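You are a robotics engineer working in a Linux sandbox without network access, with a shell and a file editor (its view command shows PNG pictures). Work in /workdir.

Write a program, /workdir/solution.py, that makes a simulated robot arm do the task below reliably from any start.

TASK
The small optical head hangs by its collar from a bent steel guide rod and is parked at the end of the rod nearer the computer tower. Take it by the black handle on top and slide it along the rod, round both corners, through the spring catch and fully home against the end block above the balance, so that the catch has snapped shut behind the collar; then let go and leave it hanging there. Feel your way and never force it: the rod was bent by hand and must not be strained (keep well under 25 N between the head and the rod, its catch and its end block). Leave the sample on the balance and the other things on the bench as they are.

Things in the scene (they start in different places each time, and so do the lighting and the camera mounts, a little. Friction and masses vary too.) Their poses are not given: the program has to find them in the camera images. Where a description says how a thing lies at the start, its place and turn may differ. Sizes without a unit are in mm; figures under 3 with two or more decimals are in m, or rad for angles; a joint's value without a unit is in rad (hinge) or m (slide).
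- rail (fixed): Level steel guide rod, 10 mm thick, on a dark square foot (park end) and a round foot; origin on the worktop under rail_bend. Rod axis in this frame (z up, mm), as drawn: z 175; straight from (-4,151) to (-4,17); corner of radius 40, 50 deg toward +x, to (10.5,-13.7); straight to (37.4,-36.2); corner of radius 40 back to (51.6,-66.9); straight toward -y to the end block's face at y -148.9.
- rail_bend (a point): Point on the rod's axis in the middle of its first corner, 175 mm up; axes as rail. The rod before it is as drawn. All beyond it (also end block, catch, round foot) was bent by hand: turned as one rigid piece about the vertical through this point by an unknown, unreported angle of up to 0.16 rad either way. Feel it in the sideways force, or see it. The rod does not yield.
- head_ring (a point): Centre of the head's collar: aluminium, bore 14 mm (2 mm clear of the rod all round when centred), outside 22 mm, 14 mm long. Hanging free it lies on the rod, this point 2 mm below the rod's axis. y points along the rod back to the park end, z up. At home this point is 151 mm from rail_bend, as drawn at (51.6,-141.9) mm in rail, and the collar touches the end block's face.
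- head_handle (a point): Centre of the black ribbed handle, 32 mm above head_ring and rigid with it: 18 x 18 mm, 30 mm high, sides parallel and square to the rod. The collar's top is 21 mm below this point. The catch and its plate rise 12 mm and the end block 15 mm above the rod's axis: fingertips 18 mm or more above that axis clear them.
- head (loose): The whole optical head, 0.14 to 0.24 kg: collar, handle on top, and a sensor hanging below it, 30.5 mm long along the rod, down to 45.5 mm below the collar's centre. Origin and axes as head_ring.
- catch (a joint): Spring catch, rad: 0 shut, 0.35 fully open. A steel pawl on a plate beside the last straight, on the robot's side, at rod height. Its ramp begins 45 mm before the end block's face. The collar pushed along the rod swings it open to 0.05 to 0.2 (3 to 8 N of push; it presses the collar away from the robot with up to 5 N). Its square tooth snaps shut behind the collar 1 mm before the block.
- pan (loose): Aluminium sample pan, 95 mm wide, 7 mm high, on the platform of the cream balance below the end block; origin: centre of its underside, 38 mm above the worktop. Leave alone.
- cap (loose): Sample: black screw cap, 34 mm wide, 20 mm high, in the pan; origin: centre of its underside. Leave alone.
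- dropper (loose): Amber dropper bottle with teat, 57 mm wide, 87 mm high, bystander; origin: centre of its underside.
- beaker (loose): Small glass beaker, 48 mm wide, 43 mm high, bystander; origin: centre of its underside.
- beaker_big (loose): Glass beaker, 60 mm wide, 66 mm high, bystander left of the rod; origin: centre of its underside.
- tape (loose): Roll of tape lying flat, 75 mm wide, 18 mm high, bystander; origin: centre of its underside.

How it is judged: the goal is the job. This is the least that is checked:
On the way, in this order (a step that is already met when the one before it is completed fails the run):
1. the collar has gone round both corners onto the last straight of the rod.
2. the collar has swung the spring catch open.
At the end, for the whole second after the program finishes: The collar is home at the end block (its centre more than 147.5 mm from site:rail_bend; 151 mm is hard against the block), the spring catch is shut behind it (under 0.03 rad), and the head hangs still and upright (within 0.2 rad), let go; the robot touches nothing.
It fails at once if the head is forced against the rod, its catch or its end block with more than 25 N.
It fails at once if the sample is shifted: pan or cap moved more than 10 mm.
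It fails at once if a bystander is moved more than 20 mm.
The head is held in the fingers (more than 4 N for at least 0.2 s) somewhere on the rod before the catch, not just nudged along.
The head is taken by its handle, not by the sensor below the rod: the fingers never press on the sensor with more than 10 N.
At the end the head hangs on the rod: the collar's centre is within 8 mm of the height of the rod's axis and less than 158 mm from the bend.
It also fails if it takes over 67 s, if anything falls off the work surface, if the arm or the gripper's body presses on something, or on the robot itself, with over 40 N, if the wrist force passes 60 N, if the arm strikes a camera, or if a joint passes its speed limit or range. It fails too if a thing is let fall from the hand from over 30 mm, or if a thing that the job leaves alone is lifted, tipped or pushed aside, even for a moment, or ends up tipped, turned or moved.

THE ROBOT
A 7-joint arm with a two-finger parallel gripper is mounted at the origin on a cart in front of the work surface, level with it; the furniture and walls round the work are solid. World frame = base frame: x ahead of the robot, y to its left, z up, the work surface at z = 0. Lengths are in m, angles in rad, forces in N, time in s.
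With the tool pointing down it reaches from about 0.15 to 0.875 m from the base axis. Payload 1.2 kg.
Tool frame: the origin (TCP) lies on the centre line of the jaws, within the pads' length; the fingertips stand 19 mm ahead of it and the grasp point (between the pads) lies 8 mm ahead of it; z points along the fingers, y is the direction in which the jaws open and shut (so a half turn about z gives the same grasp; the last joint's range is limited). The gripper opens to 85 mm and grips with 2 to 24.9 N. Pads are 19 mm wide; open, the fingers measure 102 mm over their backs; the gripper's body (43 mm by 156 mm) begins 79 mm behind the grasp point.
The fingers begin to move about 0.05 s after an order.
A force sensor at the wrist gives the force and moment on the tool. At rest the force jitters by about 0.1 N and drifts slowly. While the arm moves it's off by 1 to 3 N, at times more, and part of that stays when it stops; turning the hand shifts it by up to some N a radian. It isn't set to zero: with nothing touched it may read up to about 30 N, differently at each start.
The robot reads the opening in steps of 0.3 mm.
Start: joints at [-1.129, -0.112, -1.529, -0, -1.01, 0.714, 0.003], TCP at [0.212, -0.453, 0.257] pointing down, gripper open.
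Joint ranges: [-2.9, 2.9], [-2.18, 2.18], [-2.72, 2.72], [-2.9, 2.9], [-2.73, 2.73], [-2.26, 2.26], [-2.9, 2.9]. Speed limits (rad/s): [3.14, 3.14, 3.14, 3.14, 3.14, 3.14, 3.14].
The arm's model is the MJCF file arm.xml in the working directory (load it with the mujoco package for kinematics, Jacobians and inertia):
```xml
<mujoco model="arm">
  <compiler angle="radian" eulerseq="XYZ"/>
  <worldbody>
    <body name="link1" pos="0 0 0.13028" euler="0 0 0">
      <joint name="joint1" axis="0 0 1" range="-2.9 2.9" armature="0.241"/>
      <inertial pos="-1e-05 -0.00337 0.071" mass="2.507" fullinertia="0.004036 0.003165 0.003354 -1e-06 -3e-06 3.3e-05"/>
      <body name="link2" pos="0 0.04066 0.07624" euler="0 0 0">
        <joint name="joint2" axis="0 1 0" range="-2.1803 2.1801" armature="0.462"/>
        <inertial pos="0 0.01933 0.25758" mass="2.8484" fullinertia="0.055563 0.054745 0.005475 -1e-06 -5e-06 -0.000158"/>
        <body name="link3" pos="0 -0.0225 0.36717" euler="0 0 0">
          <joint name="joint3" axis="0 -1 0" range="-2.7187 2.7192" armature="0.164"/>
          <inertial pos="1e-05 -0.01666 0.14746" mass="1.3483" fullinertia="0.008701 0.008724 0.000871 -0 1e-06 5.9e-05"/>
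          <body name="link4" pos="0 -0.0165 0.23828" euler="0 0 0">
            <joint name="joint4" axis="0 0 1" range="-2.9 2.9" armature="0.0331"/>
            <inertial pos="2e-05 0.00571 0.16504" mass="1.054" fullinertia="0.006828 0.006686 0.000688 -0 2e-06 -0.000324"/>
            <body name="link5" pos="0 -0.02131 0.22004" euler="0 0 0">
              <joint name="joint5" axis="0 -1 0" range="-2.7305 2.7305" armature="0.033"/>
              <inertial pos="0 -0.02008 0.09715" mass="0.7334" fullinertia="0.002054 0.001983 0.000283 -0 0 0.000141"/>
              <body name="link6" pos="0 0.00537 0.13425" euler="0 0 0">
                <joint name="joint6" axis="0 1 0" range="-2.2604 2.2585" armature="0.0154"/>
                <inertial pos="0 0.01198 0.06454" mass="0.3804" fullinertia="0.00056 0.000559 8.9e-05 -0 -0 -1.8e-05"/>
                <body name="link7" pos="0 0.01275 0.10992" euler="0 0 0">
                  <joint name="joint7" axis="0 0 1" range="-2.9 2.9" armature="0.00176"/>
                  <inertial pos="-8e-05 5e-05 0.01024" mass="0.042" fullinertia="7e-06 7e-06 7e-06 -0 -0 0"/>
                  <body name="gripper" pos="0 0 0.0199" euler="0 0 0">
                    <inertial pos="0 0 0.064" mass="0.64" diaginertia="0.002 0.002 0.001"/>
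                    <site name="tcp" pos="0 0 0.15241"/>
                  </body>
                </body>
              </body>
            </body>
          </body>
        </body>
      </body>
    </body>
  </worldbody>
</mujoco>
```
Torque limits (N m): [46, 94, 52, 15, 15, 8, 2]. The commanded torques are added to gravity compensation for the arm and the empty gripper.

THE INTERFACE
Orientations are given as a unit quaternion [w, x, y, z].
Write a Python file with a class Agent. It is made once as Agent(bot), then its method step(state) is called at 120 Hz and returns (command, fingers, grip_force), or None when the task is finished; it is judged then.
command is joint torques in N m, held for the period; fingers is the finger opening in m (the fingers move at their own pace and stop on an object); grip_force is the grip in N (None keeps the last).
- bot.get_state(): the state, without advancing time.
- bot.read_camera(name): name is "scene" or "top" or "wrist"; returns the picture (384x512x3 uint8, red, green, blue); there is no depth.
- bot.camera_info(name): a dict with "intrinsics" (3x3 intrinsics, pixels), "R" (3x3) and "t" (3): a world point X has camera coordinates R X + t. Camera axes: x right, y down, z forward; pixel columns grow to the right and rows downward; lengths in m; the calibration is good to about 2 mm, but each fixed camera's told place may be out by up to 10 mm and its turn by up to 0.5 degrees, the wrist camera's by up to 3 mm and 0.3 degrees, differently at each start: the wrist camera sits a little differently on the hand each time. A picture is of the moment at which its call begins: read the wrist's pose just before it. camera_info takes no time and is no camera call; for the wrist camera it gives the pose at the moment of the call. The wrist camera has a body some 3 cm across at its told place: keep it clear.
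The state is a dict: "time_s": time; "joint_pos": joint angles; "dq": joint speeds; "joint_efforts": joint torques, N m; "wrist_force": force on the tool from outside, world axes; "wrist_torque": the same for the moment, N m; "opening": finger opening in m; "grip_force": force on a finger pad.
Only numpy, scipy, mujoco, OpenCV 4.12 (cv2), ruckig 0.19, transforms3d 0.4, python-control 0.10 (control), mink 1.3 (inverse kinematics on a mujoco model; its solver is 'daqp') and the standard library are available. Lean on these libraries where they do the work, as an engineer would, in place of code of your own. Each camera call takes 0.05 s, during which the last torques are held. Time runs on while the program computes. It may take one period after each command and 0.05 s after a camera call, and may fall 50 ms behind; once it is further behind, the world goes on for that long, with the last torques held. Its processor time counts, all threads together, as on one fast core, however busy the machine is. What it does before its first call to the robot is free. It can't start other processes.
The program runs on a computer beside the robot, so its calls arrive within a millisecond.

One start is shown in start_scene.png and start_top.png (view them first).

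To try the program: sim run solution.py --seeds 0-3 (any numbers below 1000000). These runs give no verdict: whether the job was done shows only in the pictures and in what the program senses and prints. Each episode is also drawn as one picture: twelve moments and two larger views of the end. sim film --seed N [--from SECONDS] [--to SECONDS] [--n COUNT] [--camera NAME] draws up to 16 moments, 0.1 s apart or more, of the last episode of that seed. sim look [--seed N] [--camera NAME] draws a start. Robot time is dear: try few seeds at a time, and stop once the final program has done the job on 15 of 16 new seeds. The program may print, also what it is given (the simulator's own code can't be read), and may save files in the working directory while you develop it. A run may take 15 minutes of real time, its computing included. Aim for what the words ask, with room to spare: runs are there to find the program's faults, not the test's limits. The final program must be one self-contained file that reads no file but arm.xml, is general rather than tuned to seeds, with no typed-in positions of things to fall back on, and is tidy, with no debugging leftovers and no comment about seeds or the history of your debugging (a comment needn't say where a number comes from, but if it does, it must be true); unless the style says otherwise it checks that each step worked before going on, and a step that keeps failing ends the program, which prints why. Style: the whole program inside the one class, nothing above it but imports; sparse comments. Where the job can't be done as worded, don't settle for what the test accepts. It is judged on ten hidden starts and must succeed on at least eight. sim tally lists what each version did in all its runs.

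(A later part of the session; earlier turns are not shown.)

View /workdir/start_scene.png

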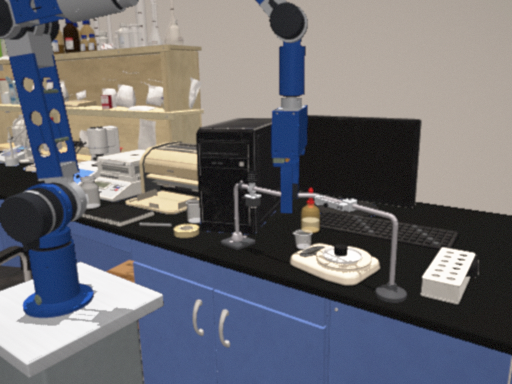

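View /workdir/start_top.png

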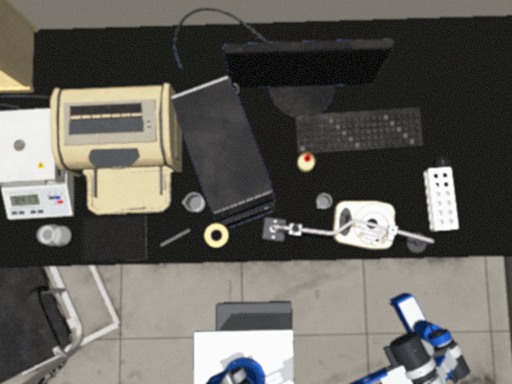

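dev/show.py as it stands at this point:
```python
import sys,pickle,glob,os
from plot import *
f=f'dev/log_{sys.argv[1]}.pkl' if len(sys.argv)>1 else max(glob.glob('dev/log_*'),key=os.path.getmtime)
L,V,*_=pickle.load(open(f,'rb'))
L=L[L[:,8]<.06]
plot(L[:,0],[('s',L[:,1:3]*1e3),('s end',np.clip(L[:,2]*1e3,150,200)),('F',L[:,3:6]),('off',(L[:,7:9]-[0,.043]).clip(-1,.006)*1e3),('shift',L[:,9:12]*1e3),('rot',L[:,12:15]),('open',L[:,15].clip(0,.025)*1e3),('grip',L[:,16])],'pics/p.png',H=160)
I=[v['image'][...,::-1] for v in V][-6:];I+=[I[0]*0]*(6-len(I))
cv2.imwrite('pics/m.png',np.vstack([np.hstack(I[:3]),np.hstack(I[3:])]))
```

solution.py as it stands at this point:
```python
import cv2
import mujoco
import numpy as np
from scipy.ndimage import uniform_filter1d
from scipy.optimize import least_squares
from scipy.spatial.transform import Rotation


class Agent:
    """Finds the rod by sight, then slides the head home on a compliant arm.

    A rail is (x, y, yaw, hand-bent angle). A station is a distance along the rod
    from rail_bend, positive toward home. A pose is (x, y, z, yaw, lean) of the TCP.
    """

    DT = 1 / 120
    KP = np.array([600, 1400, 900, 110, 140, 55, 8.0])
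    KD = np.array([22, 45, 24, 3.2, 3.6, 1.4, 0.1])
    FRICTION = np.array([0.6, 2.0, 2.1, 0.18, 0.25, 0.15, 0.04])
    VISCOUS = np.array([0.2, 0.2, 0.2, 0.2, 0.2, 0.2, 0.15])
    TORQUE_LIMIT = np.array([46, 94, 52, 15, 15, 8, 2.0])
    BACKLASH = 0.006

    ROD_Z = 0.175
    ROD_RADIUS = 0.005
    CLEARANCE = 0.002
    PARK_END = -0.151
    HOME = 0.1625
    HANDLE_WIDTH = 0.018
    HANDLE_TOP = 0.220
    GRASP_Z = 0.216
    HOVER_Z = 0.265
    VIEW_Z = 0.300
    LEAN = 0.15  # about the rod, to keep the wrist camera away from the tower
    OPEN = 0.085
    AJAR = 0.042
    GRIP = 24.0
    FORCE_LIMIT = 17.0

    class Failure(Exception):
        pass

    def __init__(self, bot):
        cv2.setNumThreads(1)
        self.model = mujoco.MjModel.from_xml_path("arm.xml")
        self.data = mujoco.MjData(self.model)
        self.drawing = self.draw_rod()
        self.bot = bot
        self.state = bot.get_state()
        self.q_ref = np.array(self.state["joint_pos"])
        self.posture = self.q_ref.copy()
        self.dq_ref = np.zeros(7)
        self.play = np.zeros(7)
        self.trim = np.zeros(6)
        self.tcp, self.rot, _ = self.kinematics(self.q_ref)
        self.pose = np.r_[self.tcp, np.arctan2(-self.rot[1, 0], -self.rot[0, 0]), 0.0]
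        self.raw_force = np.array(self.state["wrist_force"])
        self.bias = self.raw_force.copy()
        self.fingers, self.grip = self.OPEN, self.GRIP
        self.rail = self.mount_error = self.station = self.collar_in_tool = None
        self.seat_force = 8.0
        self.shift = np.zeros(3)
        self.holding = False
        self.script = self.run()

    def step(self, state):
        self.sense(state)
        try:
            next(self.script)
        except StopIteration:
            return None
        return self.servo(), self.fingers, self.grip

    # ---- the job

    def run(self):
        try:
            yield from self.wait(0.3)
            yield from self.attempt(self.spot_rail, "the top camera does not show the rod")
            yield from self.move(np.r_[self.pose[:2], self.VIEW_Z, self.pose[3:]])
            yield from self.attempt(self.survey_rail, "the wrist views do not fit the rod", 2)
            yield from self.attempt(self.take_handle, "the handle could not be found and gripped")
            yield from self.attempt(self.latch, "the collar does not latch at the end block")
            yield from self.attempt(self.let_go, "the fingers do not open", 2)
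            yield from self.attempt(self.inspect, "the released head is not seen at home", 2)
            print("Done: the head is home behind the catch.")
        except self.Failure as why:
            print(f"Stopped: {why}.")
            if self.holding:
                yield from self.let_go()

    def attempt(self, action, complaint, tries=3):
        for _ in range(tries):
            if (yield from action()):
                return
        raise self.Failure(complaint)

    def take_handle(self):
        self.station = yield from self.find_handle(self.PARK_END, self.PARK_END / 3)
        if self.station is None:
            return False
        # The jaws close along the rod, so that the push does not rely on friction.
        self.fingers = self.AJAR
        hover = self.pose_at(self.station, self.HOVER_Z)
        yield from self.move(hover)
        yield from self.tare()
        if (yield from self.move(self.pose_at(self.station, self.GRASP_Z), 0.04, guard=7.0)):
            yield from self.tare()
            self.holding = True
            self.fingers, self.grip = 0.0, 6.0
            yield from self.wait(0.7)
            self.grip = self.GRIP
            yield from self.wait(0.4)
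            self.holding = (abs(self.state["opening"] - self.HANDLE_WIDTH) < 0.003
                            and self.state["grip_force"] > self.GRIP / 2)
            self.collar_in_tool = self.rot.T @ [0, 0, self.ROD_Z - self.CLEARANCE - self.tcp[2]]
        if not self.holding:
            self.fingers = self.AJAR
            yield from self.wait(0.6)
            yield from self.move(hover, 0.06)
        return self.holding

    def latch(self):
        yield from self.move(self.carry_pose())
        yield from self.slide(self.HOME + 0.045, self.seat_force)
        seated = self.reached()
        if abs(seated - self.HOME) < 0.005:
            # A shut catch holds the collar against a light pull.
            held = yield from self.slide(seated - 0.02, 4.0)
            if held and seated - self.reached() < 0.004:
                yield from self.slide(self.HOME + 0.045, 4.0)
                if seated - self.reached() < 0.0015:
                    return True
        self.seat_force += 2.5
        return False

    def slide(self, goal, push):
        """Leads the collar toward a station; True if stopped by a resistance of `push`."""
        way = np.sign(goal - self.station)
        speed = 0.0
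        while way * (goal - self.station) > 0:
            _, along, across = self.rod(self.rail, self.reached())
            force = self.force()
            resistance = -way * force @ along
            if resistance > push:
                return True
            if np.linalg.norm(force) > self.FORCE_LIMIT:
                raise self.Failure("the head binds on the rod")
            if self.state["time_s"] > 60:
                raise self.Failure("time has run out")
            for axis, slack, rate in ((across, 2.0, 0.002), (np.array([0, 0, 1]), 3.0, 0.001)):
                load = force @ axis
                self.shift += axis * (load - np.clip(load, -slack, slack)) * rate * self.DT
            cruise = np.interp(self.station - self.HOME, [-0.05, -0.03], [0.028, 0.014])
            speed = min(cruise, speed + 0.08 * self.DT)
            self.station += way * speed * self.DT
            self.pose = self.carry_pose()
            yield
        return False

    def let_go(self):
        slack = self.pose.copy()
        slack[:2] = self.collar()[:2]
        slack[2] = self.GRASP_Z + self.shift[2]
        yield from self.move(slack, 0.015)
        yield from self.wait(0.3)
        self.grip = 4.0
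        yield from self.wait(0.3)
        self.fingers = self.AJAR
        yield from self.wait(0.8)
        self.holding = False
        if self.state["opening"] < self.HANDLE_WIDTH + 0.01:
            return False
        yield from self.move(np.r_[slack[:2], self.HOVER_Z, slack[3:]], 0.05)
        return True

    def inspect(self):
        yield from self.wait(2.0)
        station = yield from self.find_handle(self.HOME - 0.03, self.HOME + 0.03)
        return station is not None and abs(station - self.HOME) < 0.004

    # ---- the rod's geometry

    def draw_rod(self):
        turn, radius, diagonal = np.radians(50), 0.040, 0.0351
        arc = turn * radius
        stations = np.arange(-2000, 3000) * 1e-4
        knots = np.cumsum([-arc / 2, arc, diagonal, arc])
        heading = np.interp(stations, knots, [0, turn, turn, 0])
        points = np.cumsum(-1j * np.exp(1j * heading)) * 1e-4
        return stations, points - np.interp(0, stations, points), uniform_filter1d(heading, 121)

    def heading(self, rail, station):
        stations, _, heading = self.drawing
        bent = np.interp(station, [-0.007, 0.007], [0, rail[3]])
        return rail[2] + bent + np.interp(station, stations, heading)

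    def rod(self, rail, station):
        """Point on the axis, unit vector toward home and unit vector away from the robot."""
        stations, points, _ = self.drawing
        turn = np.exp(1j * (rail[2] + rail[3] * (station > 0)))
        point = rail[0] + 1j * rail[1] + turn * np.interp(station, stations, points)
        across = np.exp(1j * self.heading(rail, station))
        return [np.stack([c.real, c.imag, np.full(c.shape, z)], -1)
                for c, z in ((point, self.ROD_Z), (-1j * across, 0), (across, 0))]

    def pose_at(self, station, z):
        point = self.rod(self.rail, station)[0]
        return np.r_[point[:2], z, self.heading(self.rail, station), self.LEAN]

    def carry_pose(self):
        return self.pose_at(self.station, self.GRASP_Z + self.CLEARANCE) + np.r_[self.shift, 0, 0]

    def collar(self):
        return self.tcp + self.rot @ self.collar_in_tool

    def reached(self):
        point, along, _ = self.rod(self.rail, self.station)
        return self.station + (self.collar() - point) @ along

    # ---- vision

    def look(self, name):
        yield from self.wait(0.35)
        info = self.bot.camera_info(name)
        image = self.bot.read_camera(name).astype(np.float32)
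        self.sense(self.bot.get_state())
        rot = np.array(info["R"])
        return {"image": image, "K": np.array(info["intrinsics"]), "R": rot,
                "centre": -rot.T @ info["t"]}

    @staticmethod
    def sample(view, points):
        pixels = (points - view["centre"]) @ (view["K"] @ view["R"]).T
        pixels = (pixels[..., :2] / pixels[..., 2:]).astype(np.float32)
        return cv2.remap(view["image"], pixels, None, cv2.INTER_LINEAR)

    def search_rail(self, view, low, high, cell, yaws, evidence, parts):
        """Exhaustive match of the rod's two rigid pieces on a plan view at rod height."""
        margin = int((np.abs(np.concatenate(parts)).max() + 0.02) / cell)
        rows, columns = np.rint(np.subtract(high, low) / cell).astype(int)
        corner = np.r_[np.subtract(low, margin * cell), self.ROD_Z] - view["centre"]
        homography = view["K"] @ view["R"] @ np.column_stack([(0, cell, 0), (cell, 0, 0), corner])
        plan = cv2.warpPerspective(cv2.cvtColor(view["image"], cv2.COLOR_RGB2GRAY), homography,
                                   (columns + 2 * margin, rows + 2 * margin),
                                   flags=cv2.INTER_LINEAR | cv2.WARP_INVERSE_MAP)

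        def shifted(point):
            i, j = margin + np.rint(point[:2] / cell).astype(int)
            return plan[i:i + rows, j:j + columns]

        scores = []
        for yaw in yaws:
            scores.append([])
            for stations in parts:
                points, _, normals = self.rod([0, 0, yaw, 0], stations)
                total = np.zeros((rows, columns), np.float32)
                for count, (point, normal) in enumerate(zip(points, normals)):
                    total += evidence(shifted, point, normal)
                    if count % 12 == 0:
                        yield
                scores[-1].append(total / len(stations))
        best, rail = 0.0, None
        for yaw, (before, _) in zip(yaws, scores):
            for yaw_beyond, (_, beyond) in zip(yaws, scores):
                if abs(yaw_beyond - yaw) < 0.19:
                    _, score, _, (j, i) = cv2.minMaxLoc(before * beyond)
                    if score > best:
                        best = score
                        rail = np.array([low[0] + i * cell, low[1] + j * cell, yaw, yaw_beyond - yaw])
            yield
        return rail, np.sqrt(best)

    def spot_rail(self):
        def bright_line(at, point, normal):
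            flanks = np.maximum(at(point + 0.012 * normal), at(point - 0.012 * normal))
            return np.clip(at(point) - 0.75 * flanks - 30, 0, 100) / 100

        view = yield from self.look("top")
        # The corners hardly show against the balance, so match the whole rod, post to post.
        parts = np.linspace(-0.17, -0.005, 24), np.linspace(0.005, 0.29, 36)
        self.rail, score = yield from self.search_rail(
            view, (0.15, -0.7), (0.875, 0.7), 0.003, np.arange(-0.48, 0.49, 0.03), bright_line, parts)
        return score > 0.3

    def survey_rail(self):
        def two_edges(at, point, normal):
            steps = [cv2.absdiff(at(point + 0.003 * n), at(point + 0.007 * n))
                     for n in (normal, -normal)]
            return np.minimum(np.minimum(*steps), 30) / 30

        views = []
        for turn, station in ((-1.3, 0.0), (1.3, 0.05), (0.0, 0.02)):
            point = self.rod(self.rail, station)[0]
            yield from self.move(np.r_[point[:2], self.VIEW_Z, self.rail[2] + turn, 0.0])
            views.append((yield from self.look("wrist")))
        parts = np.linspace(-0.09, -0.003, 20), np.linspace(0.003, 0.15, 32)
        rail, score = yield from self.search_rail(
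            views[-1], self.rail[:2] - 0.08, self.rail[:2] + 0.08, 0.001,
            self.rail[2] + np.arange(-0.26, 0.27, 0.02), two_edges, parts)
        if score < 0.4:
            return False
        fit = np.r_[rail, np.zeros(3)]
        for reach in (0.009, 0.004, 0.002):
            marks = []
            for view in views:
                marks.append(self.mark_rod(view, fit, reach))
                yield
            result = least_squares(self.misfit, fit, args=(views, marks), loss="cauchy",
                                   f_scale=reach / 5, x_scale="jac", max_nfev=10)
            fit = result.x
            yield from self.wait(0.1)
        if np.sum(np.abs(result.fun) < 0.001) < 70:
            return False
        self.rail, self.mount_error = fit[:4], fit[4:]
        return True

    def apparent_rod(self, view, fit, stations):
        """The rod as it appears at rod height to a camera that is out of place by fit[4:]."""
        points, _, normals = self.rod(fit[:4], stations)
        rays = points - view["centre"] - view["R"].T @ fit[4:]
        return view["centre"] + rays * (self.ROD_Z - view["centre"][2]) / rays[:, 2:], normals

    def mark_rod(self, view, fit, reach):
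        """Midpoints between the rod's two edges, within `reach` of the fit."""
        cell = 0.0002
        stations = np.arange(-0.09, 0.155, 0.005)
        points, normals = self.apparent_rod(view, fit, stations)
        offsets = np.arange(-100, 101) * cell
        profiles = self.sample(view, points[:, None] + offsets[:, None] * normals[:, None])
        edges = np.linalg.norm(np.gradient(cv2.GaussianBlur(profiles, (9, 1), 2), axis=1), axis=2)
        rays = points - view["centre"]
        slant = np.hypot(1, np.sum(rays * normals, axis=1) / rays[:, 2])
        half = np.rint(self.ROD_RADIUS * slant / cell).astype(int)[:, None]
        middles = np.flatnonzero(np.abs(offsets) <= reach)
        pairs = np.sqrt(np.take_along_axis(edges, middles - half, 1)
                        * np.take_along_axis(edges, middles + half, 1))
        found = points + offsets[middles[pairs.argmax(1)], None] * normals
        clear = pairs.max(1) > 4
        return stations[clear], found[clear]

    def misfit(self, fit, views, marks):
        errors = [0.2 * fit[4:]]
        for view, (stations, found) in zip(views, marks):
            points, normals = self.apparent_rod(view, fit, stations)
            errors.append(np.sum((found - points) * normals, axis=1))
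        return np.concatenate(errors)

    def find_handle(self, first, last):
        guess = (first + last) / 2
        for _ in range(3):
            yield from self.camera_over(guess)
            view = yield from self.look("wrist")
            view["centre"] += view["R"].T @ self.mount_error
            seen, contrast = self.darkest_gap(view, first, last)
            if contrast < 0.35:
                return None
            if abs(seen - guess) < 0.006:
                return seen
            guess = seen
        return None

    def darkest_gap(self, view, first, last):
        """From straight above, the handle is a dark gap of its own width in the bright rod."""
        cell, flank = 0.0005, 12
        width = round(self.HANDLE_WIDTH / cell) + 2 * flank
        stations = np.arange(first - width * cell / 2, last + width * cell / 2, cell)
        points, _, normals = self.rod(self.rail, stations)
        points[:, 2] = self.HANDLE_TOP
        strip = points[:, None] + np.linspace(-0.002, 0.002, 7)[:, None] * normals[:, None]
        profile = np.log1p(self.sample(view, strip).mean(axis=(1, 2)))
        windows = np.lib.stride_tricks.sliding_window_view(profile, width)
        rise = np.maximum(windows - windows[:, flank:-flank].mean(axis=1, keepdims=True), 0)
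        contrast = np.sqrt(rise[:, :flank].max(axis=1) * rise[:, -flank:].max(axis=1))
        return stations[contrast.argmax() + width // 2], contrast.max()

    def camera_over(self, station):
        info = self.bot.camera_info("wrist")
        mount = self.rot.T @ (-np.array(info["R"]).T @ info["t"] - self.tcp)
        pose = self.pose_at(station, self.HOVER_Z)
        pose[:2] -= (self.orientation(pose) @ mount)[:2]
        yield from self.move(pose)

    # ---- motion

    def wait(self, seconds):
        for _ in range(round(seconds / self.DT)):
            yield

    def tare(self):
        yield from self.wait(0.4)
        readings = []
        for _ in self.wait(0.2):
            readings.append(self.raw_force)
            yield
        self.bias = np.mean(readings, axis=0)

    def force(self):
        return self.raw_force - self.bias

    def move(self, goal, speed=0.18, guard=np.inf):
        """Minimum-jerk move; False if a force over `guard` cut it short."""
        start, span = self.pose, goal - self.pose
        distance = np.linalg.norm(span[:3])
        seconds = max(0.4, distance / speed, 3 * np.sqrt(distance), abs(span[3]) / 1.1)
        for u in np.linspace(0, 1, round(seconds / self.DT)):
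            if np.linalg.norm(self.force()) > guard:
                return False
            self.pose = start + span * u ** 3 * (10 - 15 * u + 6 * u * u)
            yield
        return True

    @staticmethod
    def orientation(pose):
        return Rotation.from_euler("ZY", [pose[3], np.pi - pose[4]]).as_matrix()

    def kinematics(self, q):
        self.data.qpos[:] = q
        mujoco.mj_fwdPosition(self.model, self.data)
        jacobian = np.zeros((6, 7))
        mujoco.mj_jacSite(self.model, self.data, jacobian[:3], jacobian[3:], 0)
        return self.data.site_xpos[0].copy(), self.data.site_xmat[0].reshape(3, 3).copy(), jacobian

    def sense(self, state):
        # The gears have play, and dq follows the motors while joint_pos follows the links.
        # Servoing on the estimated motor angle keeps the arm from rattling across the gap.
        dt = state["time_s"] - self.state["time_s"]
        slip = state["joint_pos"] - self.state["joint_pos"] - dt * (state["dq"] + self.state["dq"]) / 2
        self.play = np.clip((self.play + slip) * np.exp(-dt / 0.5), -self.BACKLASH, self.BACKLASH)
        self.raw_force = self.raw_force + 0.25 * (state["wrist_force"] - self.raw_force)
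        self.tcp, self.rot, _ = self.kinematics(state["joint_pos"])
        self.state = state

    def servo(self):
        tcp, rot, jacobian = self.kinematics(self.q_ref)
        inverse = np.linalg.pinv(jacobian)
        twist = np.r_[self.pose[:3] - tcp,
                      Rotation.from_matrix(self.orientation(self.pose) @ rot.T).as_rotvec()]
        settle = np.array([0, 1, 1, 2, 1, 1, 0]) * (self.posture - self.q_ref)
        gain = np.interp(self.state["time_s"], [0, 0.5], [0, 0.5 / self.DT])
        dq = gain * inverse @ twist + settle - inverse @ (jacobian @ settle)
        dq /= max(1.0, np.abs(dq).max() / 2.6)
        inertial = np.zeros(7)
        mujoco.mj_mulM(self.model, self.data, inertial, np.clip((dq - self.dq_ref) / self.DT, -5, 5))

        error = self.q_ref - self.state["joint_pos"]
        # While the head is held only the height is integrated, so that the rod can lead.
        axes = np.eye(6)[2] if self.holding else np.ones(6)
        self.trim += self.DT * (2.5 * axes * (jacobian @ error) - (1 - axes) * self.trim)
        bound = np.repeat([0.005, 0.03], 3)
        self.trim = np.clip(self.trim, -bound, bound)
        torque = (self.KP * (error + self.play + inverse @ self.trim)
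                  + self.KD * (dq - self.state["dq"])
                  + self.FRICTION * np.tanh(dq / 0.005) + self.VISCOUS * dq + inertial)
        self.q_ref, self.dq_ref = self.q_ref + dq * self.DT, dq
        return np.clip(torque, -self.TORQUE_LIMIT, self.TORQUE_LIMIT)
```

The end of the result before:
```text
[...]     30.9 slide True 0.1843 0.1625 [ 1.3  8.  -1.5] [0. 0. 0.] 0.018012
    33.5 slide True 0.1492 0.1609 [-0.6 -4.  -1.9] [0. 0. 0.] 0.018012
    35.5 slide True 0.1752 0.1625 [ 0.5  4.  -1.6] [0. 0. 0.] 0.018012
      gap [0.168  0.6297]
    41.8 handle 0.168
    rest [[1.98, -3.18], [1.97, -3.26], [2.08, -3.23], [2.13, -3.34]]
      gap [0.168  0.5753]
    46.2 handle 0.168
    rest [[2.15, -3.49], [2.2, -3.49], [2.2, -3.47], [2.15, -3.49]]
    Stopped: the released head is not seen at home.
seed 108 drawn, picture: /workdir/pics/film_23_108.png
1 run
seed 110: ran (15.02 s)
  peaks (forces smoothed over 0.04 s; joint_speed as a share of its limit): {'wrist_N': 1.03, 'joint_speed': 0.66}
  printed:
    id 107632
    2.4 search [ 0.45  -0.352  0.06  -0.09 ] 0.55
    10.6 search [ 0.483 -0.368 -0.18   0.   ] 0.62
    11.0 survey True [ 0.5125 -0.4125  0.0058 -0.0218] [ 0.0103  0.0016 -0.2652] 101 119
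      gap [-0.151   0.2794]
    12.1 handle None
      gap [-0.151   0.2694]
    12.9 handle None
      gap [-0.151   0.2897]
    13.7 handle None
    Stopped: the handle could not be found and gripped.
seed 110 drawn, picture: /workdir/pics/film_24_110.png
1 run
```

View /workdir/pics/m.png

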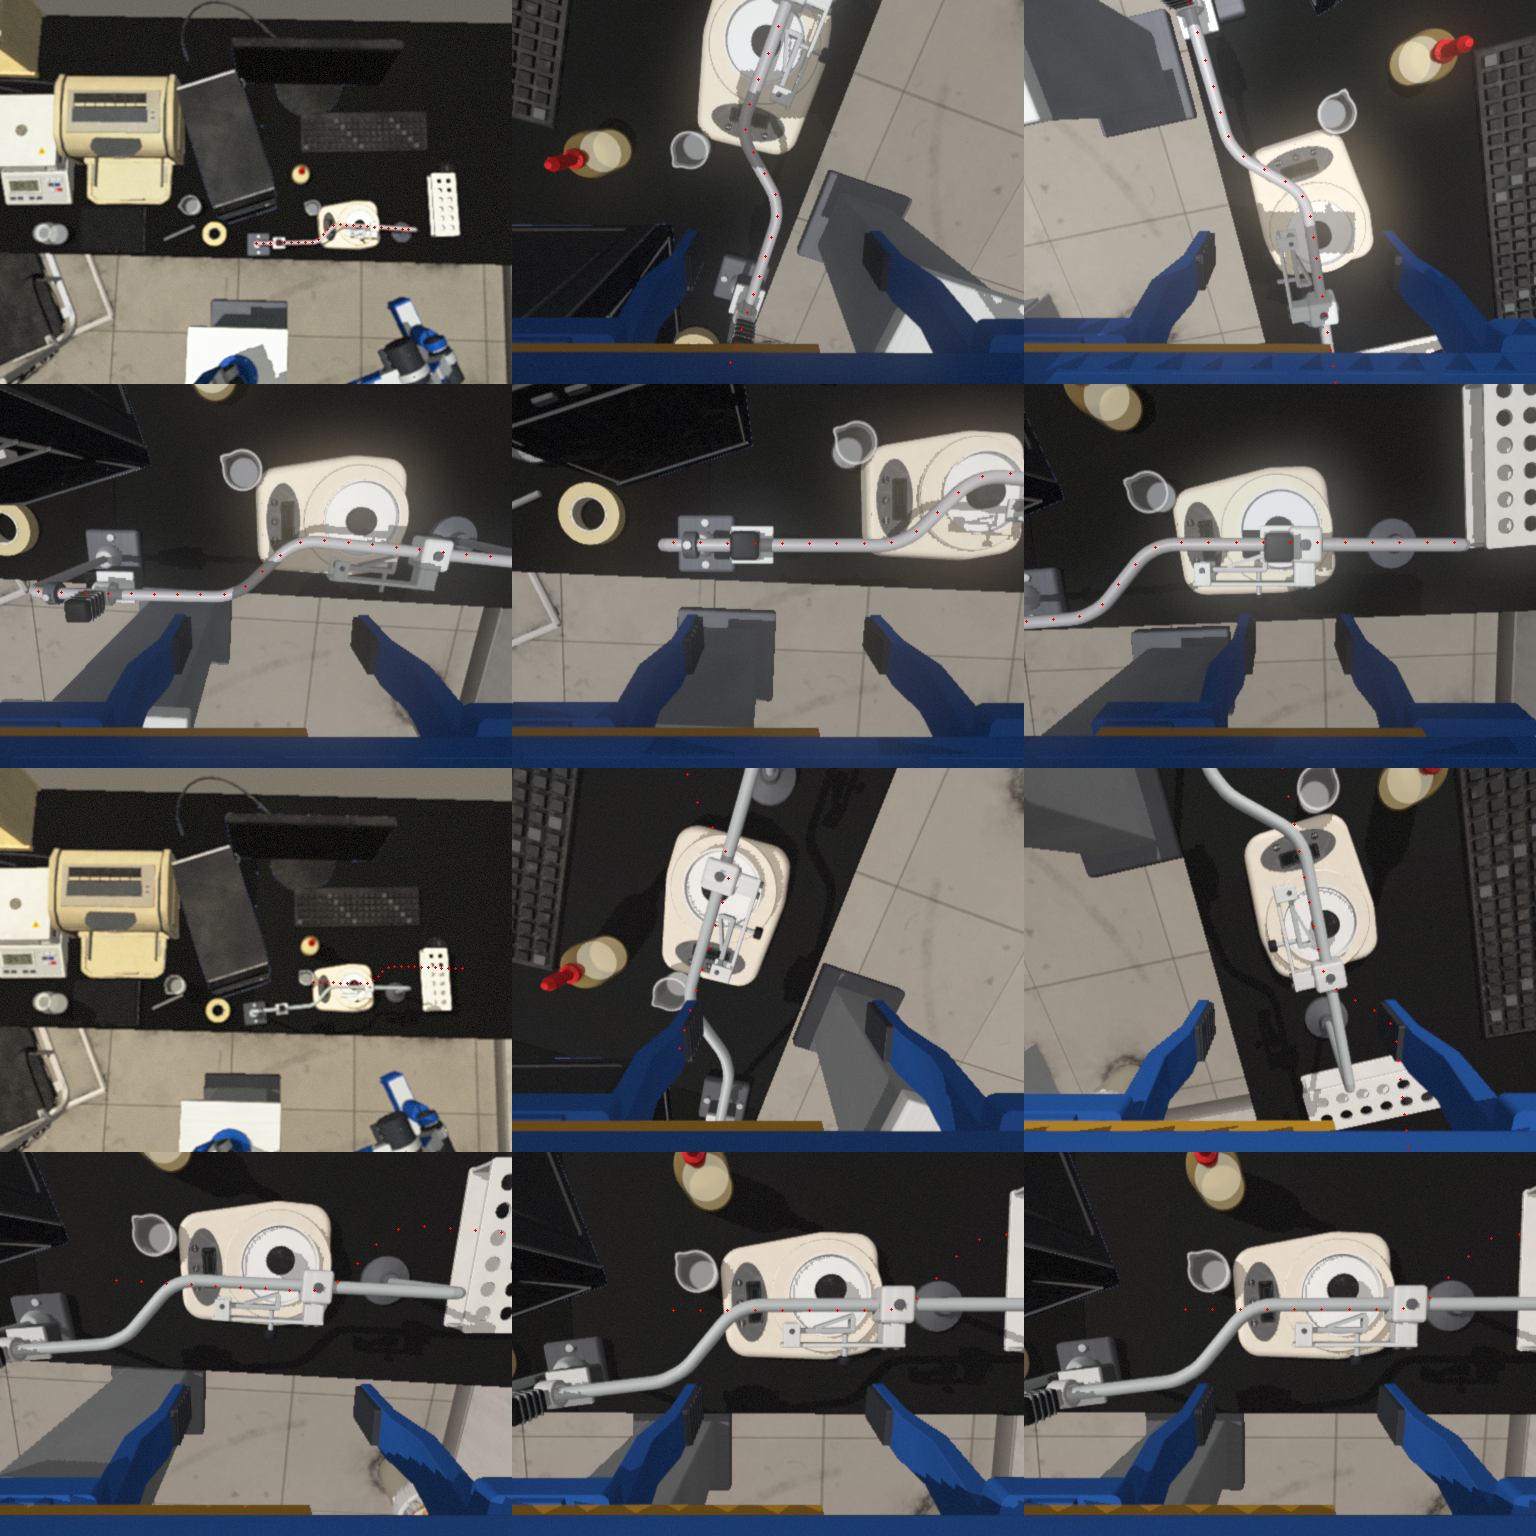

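```bash
cd /workdir; python - <<'E'
exec(open('dev/off.py').read())
a=Agent(B());rows=[]
L,V,rail,me=pickle.load(open('dev/log_145997.pkl','rb'))
for v,z in((V[4],-.112),(V[5],-.112),(V[-1],.1625)):
    v['centre']+=v['R'].T@me
    p=a.rod(rail,z+np.arange(-.02,.021,.001))[0];p[:,2]=.22;print(a.sample(v,p[None]).mean(2).astype(int))
    rows.append(cv2.resize(v['image'][120:200,205:305,::-1],None,fx=6,fy=6))
cv2.imwrite('pics/m.png',np.hstack(rows))
E
for s in $(seq 16 45); do sim look --seed $s --camera top; done | awk '{print $2}' >> dev/tops.txt; wc -l dev/tops.txt
```

View /workdir/pics/m.png

```text
[[203 203 203 203 203 203 203 203 203 187  94  72  78  81  81  80  80  80  79  76  75  74  74  72  69  63  57  74 108 120 121 122 121 123 121 172 198 198 198 198 197]]
[[204 203 202 203 202 202 201 202 201 184  80  68  77  79  79  79  77  77  76  75  73  71  69  68  64  61  56  69 120 121 122 122 122 133 193 196 196 195 195 195 194]]
[[202 201 202 202 202 200 202 200 202 200 200 169  96  95 101 102 101 101 100  98  97  96  97  94  92  92  91  88  87 104 144 146 146 126 130 131 128 123 124 125 184]]
41 dev/tops.txt
```

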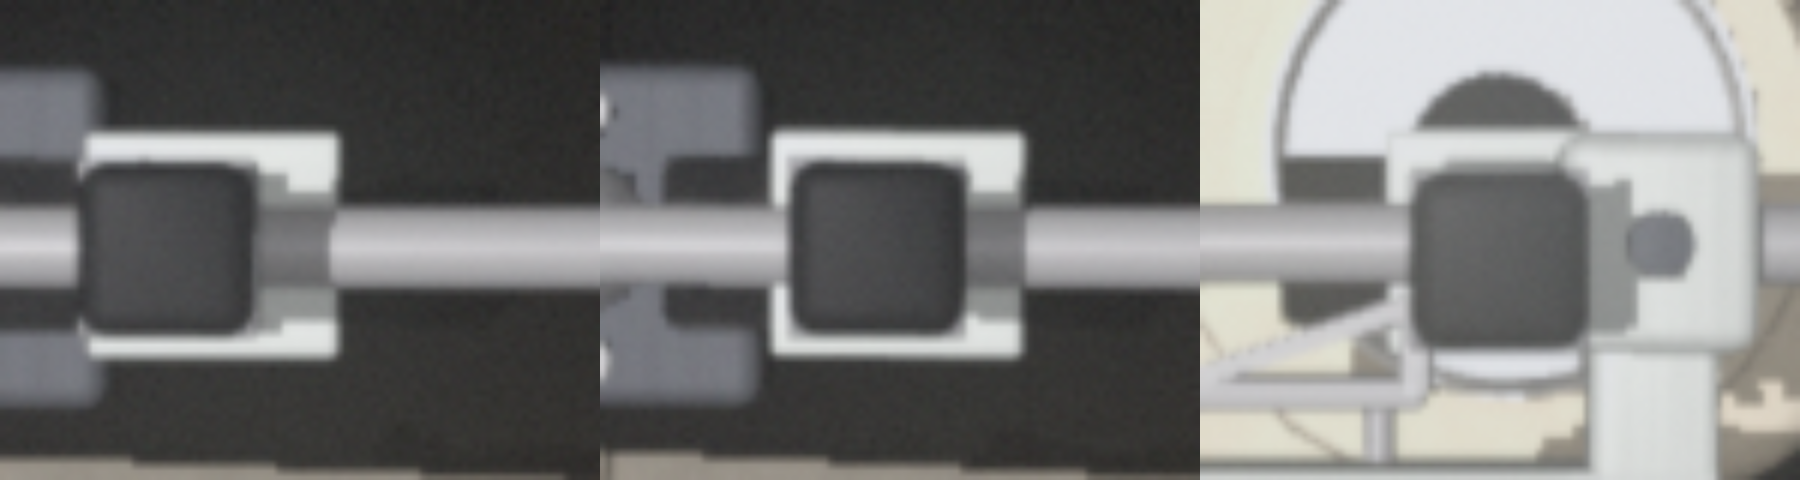

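```bash
cd /workdir; python - <<'E'
s=open('solution.py').read()
def rep(a,b):
    global s
    assert s.count(a)==1,a
    s=s.replace(a,b)
rep("rise[:, :flank].max(axis=1) * rise[:, -flank:].max(axis=1)","rise[:, :flank].mean(axis=1) * rise[:, -flank:].mean(axis=1)")
rep("0.0005, 12","0.0005, 8");rep("contrast < 0.35","contrast < 0.25")
rep("""            return np.clip(at(point) - 0.75 * flanks - 30, 0, 100) / 100
""","""            return np.clip(at(point) - 0.75 * flanks, 20, 100) / 100 - (at(point) < 100)
""")
rep("scores[-1].append(total / len(stations))","scores[-1].append(np.maximum(total / len(stations), 0))")
rep("self.rail[:2] - 0.08, self.rail[:2] + 0.08","self.rail[:2] - 0.13, self.rail[:2] + 0.13")
rep("""        if score < 0.4:
            return False
""","""        if score < 0.5:
            return False
        self.rail = rail
""")
rep("""        if np.sum(np.abs(result.fun) < 0.001) < 70:
""","""        plausible = abs(fit[3]) < 0.19 and np.linalg.norm(fit[4:]) < 0.012
        if not plausible or np.sum(np.abs(result.fun) < 0.001) < 90:
""")
open('solution.py','w').write(s)
E
cat > dev/t.py <<'E'
exec(open('dev/off.py').read())
class A(Agent):
    def look(s,n):
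        yield
        v=next(s.k);return {**v,'image':v['image'].astype('f4')}
    def move(s,*a):yield
    def search_rail(s,*x):
        s.x=x;s.res=yield from super().search_rail(*x);return s.res
    def rival(s):
        v,lo,hi,*r=s.x;y=s.rail[1]
        return max(drain(Agent.search_rail(s,v,lo,(hi[0],y-.06),*r))[1],drain(Agent.search_rail(s,v,(lo[0],y+.06),hi,*r))[1])
a=A(B())
for f in sorted(glob.glob('dev/log_*')):
    L,V,rail,me=pickle.load(open(f,'rb'));a.k=iter(V)
    drain(a.spot_rail());print(f,a.rail,'%.2f rival %.2f'%(a.res[1],a.rival()),end=' ')
    print(drain(a.survey_rail()),a.rail,a.mount_error,'%.2f'%a.res[1])
    o=[]
    for v in V[4:8]:
        v['centre']+=v['R'].T@a.mount_error
        o.append(a.darkest_gap(v,*((-.151,-.05) if v['centre'][1]>rail[1] else (.1325,.1925))))
    print('    ',(np.array(o)*[1e3,1]).ravel())
R=[];rows=[]
for f in open('dev/tops.txt').read().split()+['start_top.png']:
    im=cv2.imread(f);v={**V[0],'image':im[...,::-1]};a.k=iter([v,{**v,'image':v['image']*.72}])
    drain(a.spot_rail());r=[a.res[1],a.rival()];r0=a.rail
    drain(a.spot_rail());R.append(r+[a.res[1],np.linalg.norm((a.rail-r0)[:2])])
    p=(a.rod(r0,np.linspace(-.17,.29,20))[0]-v['centre'])@(v['K']@v['R']).T;p=p[:,:2]/p[:,2:]
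    for u in p:cv2.circle(im,tuple(np.rint(u).astype(int)),1,(0,0,255),-1)
    rows.append(im[160:280,220:450])
R=np.array(R);print(R.min(0),R.max(0),(R[:,0]-R[:,1]).min())
cv2.imwrite('pics/m.png',np.vstack([np.hstack(rows[i:i+6]) for i in range(0,42,6)]))
E
python dev/t.py
```

View /workdir/pics/m.png

```text
dev/log_107632.pkl [ 0.447 -0.349  0.03  -0.03 ] 0.70 rival 0.69 True [ 0.461 -0.244  0.134 -0.127] [ 0.001 -0.002  0.001] 0.97
     [-71.      0.271 -71.      0.318 -71.      0.296]
dev/log_145997.pkl [ 0.432 -0.25   0.03  -0.09 ] 0.73 rival 0.72 True [ 0.429 -0.236  0.04  -0.082] [ 0.001 -0.001 -0.004] 0.91
     [-113.       0.609 -113.5      0.652  163.       0.515  163.       0.499]
dev/log_22231.pkl [ 0.453 -0.202  0.15  -0.09 ] 0.70 rival 0.60 True [ 0.456 -0.211  0.136 -0.059] [ 0.003 -0.002 -0.001] 0.92
     [-122.       1.002 -122.5      0.846]
dev/log_2524.pkl [ 0.444 -0.196  0.12   0.06 ] 0.78 rival 0.63 True [ 0.442 -0.191  0.087  0.115] [ 0.001 -0.001 -0.   ] 0.97
     [-104.5      0.913  162.5      1.014]
dev/log_57499.pkl [ 0.438 -0.256 -0.06  -0.18 ] 0.78 rival 0.70 True [ 0.437 -0.261 -0.079 -0.161] [0.001 0.    0.   ] 0.89
     [-111.       1.149 -111.       1.033  162.5      1.111  162.5      1.132]
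dev/log_68303.pkl [ 0.432 -0.25   0.03   0.15 ] 0.72 rival 0.70 True [ 0.435 -0.24   0.057  0.099] [ 0.001 -0.     0.   ] 0.99
     [-118.5      0.736 -119.       0.789  163.       0.895]
[0.68  0.612 0.556 0.   ] [0.818 0.772 0.711 0.881] 0.0012052739196335427
```

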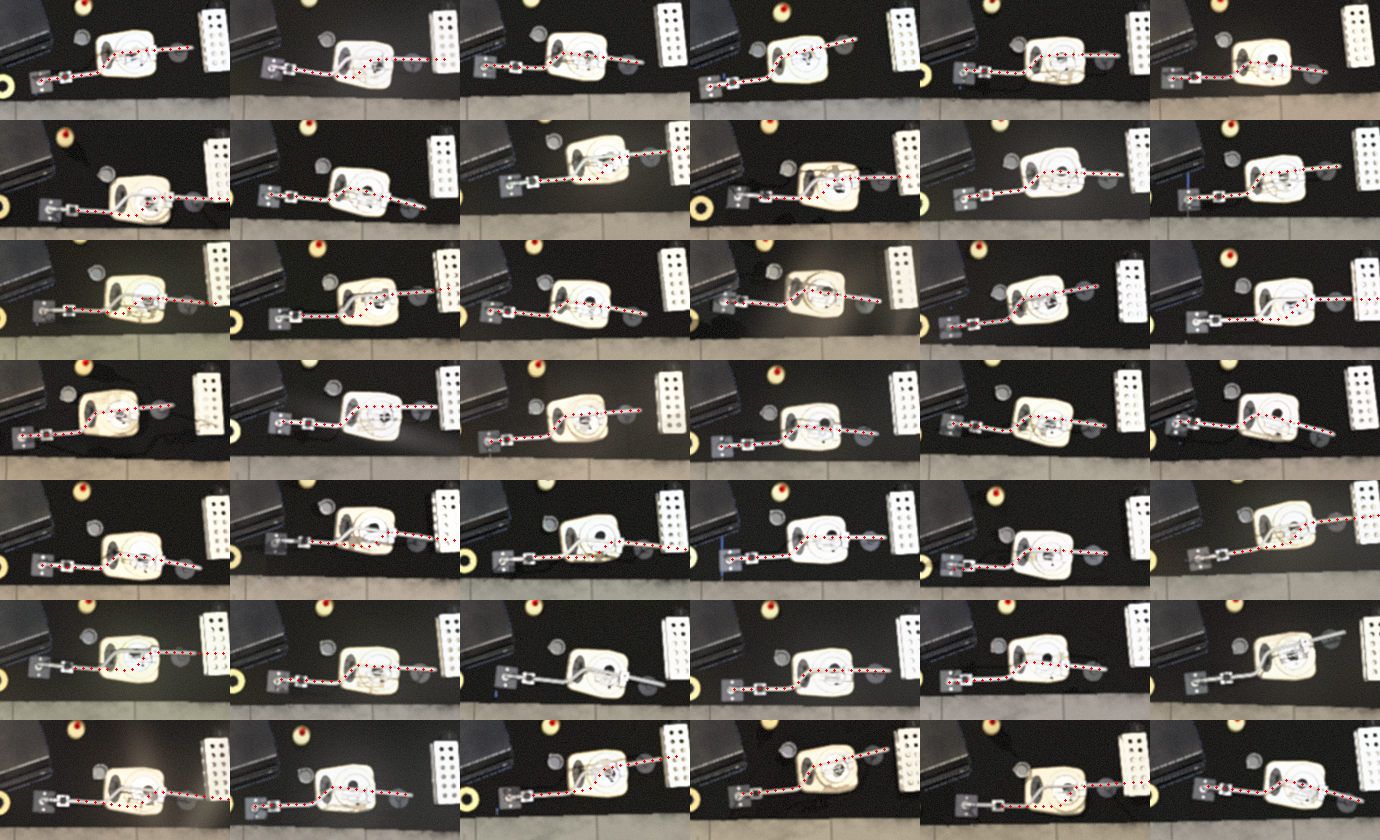

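```bash
cd /workdir; python - <<'E'
s=open('solution.py').read()
def rep(a,b):
    global s
    assert s.count(a)==1,a
    s=s.replace(a,b)
a=s.index("        def bright_line");b=s.index("        self.rail, score = yield")
s=s[:a]+'''        def evidence(at, station, point, normal):
            # The rod is a bright line on the bench, but is lost against the broad, bright balance.
            if 0 < station < self.HOME:
                flanks = np.minimum(at(point + 0.025 * normal), at(point - 0.025 * normal))
                return np.clip(flanks - 80, 0, 80) / 80
            flanks = np.maximum(at(point + 0.012 * normal), at(point - 0.012 * normal))
            return np.clip(at(point) - flanks - 40, -40, 50) / 50

        view = yield from self.look("top")
        parts = (np.r_[-0.165:-0.14:4j, -0.075:-0.015:12j], np.r_[0.06:0.14:10j, 0.2:0.28:14j])
'''+s[b:]
rep("bright_line, parts","evidence, parts")
rep("def two_edges(at, point, normal)","def two_edges(at, _, point, normal)")
rep("""                for count, (point, normal) in enumerate(zip(points, normals)):
                    total += evidence(shifted, point, normal)""","""                for count, place in enumerate(zip(stations, points, normals)):
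                    total += evidence(shifted, *place)""")
rep("count % 12","count % 8")
open('solution.py','w').write(s)
E
python dev/t.py
```

View /workdir/pics/m.png

```text
dev/log_107632.pkl [ 0.447 -0.256  0.15  -0.15 ] 0.91 rival 0.65 True [ 0.461 -0.244  0.134 -0.127] [ 0.001 -0.002  0.001] 0.97
     [-71.      0.271 -71.      0.318 -71.      0.296]
dev/log_145997.pkl [ 0.432 -0.247  0.06  -0.12 ] 0.95 rival 0.68 True [ 0.429 -0.236  0.04  -0.082] [ 0.001 -0.001 -0.004] 0.95
     [-113.       0.611 -113.5      0.651  163.       0.514  163.       0.499]
dev/log_22231.pkl [ 0.453 -0.205  0.15  -0.09 ] 0.87 rival 0.70 True [ 0.456 -0.211  0.136 -0.059] [ 0.003 -0.002 -0.001] 0.92
     [-122.       1.002 -122.5      0.846]
dev/log_2524.pkl [ 0.444 -0.208  0.09   0.12 ] 0.97 rival 0.68 True [ 0.442 -0.191  0.088  0.115] [ 0.001 -0.001 -0.   ] 0.95
     [-104.5      0.911  162.5      1.013]
dev/log_57499.pkl [ 0.435 -0.262 -0.09  -0.15 ] 0.98 rival 0.70 True [ 0.437 -0.261 -0.078 -0.16 ] [ 0.001  0.    -0.   ] 0.90
     [-111.       1.151 -111.       1.031  162.5      1.11   162.5      1.13 ]
dev/log_68303.pkl [ 0.438 -0.25   0.06   0.09 ] 0.90 rival 0.67 True [ 0.436 -0.24   0.058  0.099] [ 0.001 -0.     0.   ] 0.98
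     [-118.5      0.735 -119.       0.787  163.       0.896]
[0.836 0.599 0.691 0.   ] [0.998 0.724 0.959 0.012] 0.16062857403690878
```

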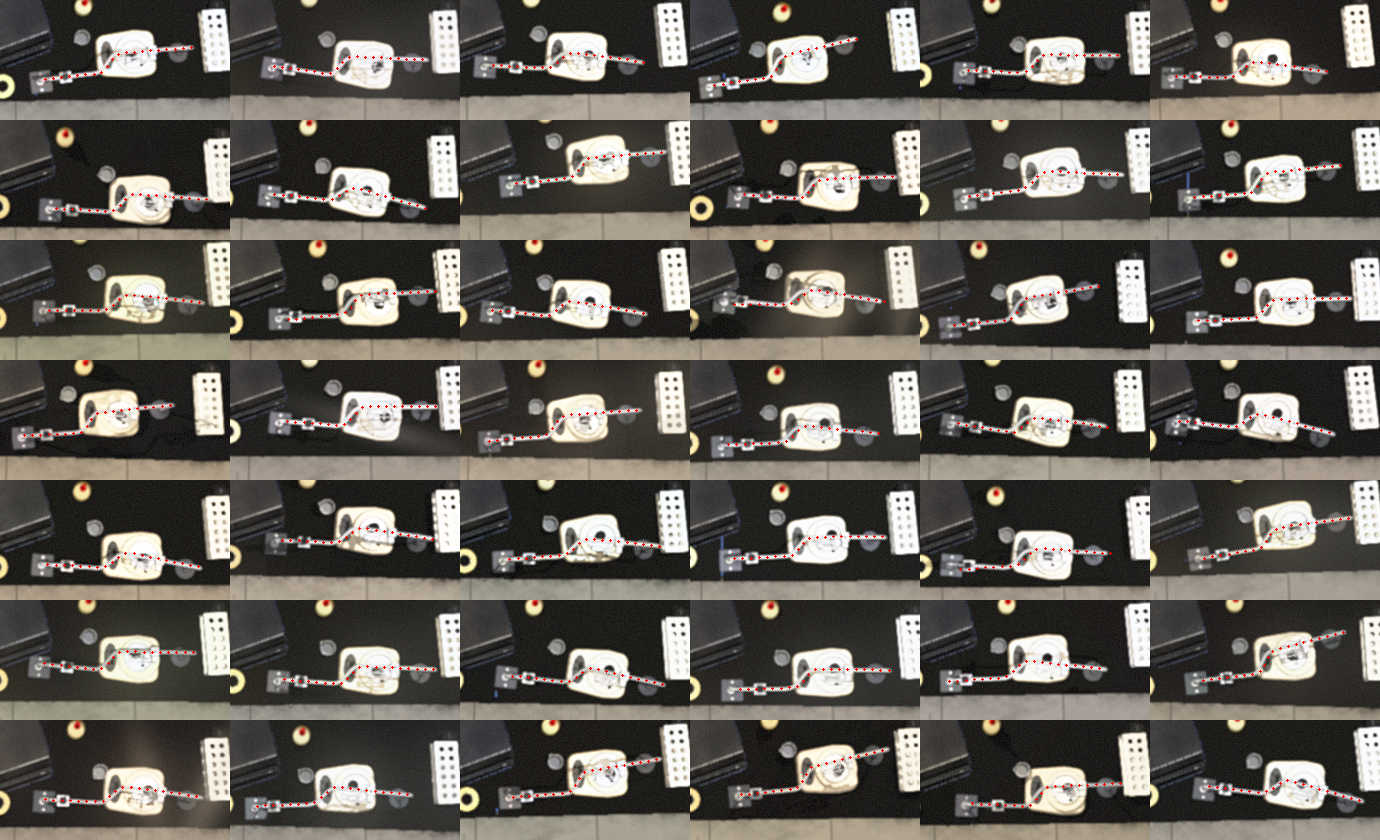

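```bash
cd /workdir; sed -i 's/return score > 0.3/return score > 0.5/' solution.py
for r in 200-203 204-207 208-211 212-215; do sim run solution.py --seeds $r > dev/o.txt; grep -v -e printed: -e drawn dev/o.txt | sed 's/(forces.*limit)//'; [ $(grep -c Done: dev/o.txt) = 4 ] || break; done; sim tally | tail -2
python - <<'E'
import cv2,glob,numpy as np
F=sorted(glob.glob('pics/film_*_2??.png'),key=lambda f:f[-7:])
I=[cv2.imread(f)[740:1000,80:530] for f in F];I+=[I[0]*0]*(16-len(I))
cv2.imwrite('pics/m.png',np.vstack([np.hstack(I[i:i+4]) for i in range(0,16,4)]))
E
```

View /workdir/pics/m.png

```text
seed 200: ran (41.89 s)
  peaks : {'wrist_N': 8.3, 'joint_speed': 0.67}
    Done: the head is home behind the catch.
seed 201: ran (43.41 s)
  peaks : {'wrist_N': 8.01, 'joint_speed': 0.67}
    Done: the head is home behind the catch.
seed 202: ran (43.37 s, 0.58 s of it while the program computed)
  peaks : {'wrist_N': 8.25, 'joint_speed': 0.66}
    Done: the head is home behind the catch.
seed 203: ran (43.48 s, 0.05 s of it while the program computed)
  peaks : {'wrist_N': 8.12, 'joint_speed': 0.67}
    Done: the head is home behind the catch.
4 run
seed 204: ran (43.26 s)
  peaks : {'wrist_N': 8.02, 'joint_speed': 0.66}
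    Done: the head is home behind the catch.
seed 205: ran (42.63 s)
  peaks : {'wrist_N': 7.94, 'joint_speed': 0.67}
    Done: the head is home behind the catch.
seed 206: ran (42.36 s)
  peaks : {'wrist_N': 8.18, 'joint_speed': 0.67}
    Done: the head is home behind the catch.
seed 207: ran (42.47 s)
  peaks : {'wrist_N': 8.18, 'joint_speed': 0.66}
    Done: the head is home behind the catch.
4 run
seed 208: ran (43.12 s)
  peaks : {'wrist_N': 8.19, 'joint_speed': 0.67}
    Done: the head is home behind the catch.
seed 209: ran (44.59 s)
  peaks : {'wrist_N': 8.29, 'joint_speed': 0.66}
    Done: the head is home behind the catch.
seed 210: ran (42.56 s)
  peaks : {'wrist_N': 8.13, 'joint_speed': 0.67}
    Done: the head is home behind the catch.
seed 211: ran (44.13 s)
  peaks : {'wrist_N': 8.17, 'joint_speed': 0.67}
    Done: the head is home behind the catch.
4 run
seed 212: ran (44.57 s)
  peaks : {'wrist_N': 8.36, 'joint_speed': 0.67}
    Done: the head is home behind the catch.
seed 213: ran (42.84 s)
  peaks : {'wrist_N': 7.94, 'joint_speed': 0.66}
    Done: the head is home behind the catch.
seed 214: ran (43.56 s, 0.06 s of it while the program computed)
  peaks : {'wrist_N': 8.01, 'joint_speed': 0.66}
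    Done: the head is home behind the catch.
seed 215: ran (43.07 s)
  peaks : {'wrist_N': 8.24, 'joint_speed': 0.66}
    Done: the head is home behind the catch.
4 run
version 8, solution.py: 12 runs, on seeds 100-111; peak wrist force 9 N, highest fall 0 mm, largest shift of a thing to be left alone 0 mm
version 9, solution.py as it stands: 16 runs, on seeds 200-215; peak wrist force 8 N, highest fall 0 mm, largest shift of a thing to be left alone 0 mm
```

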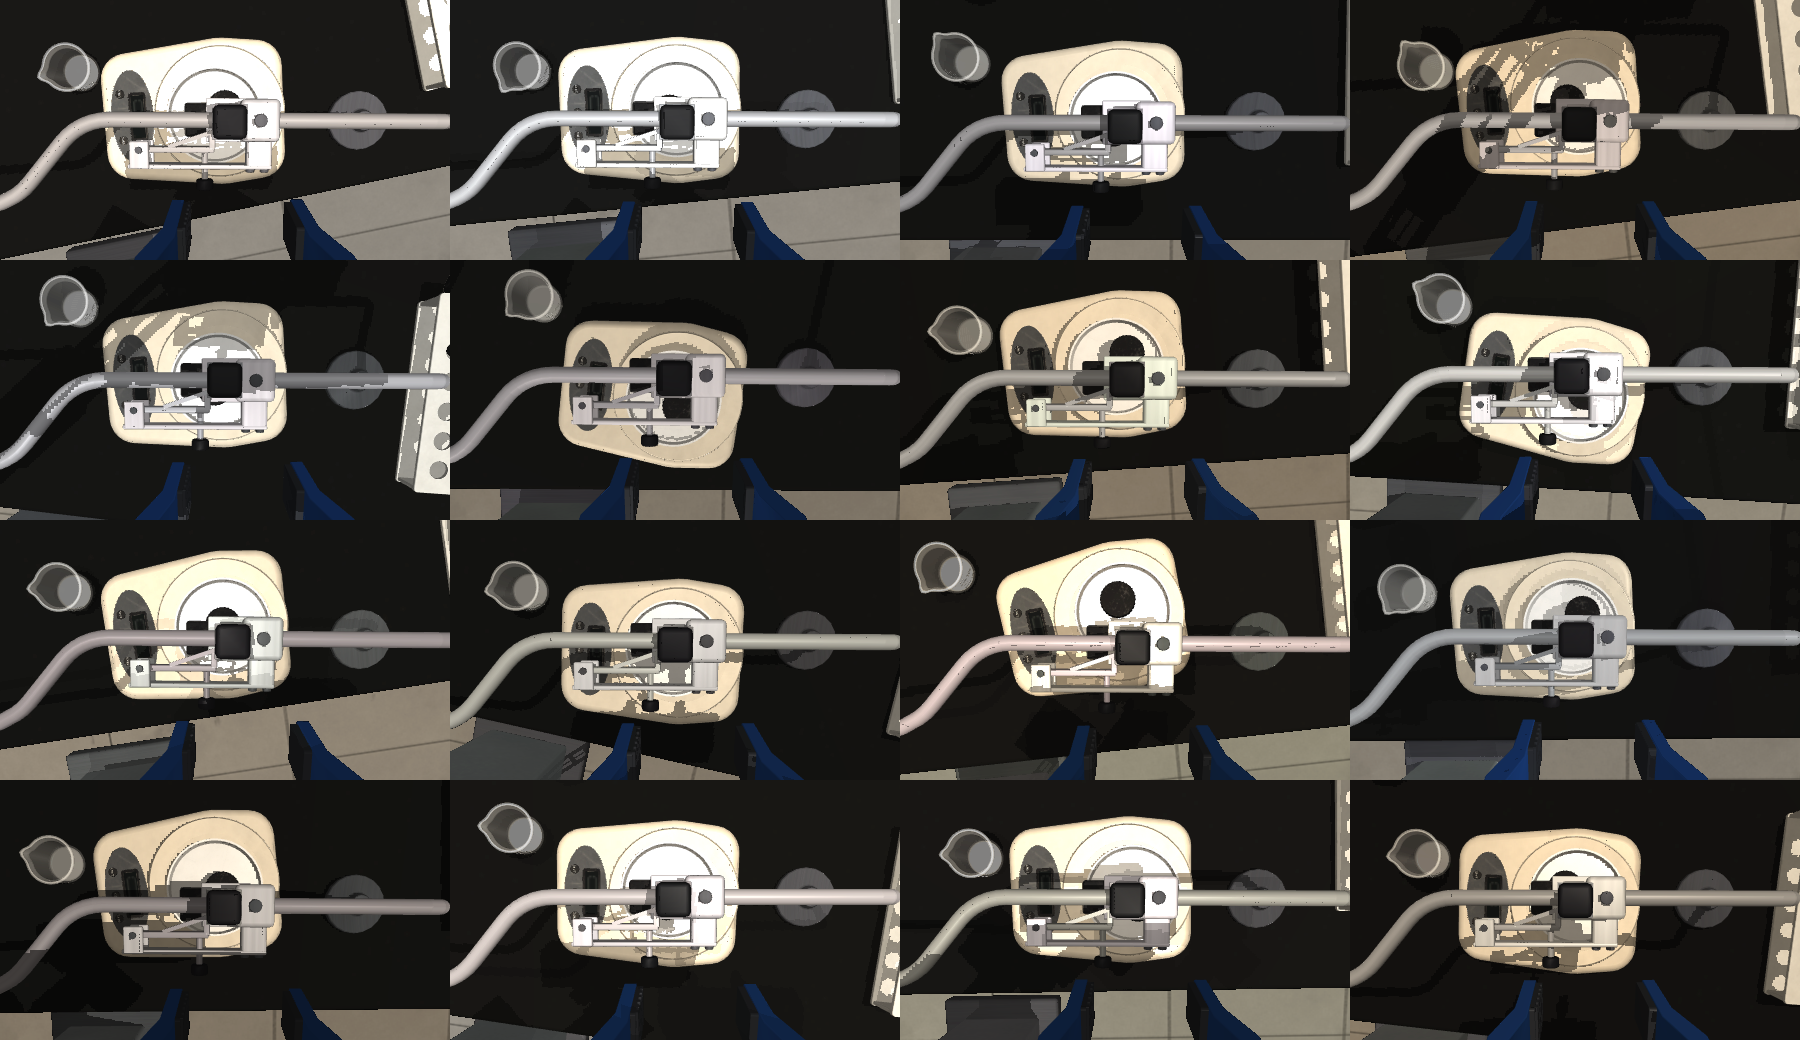

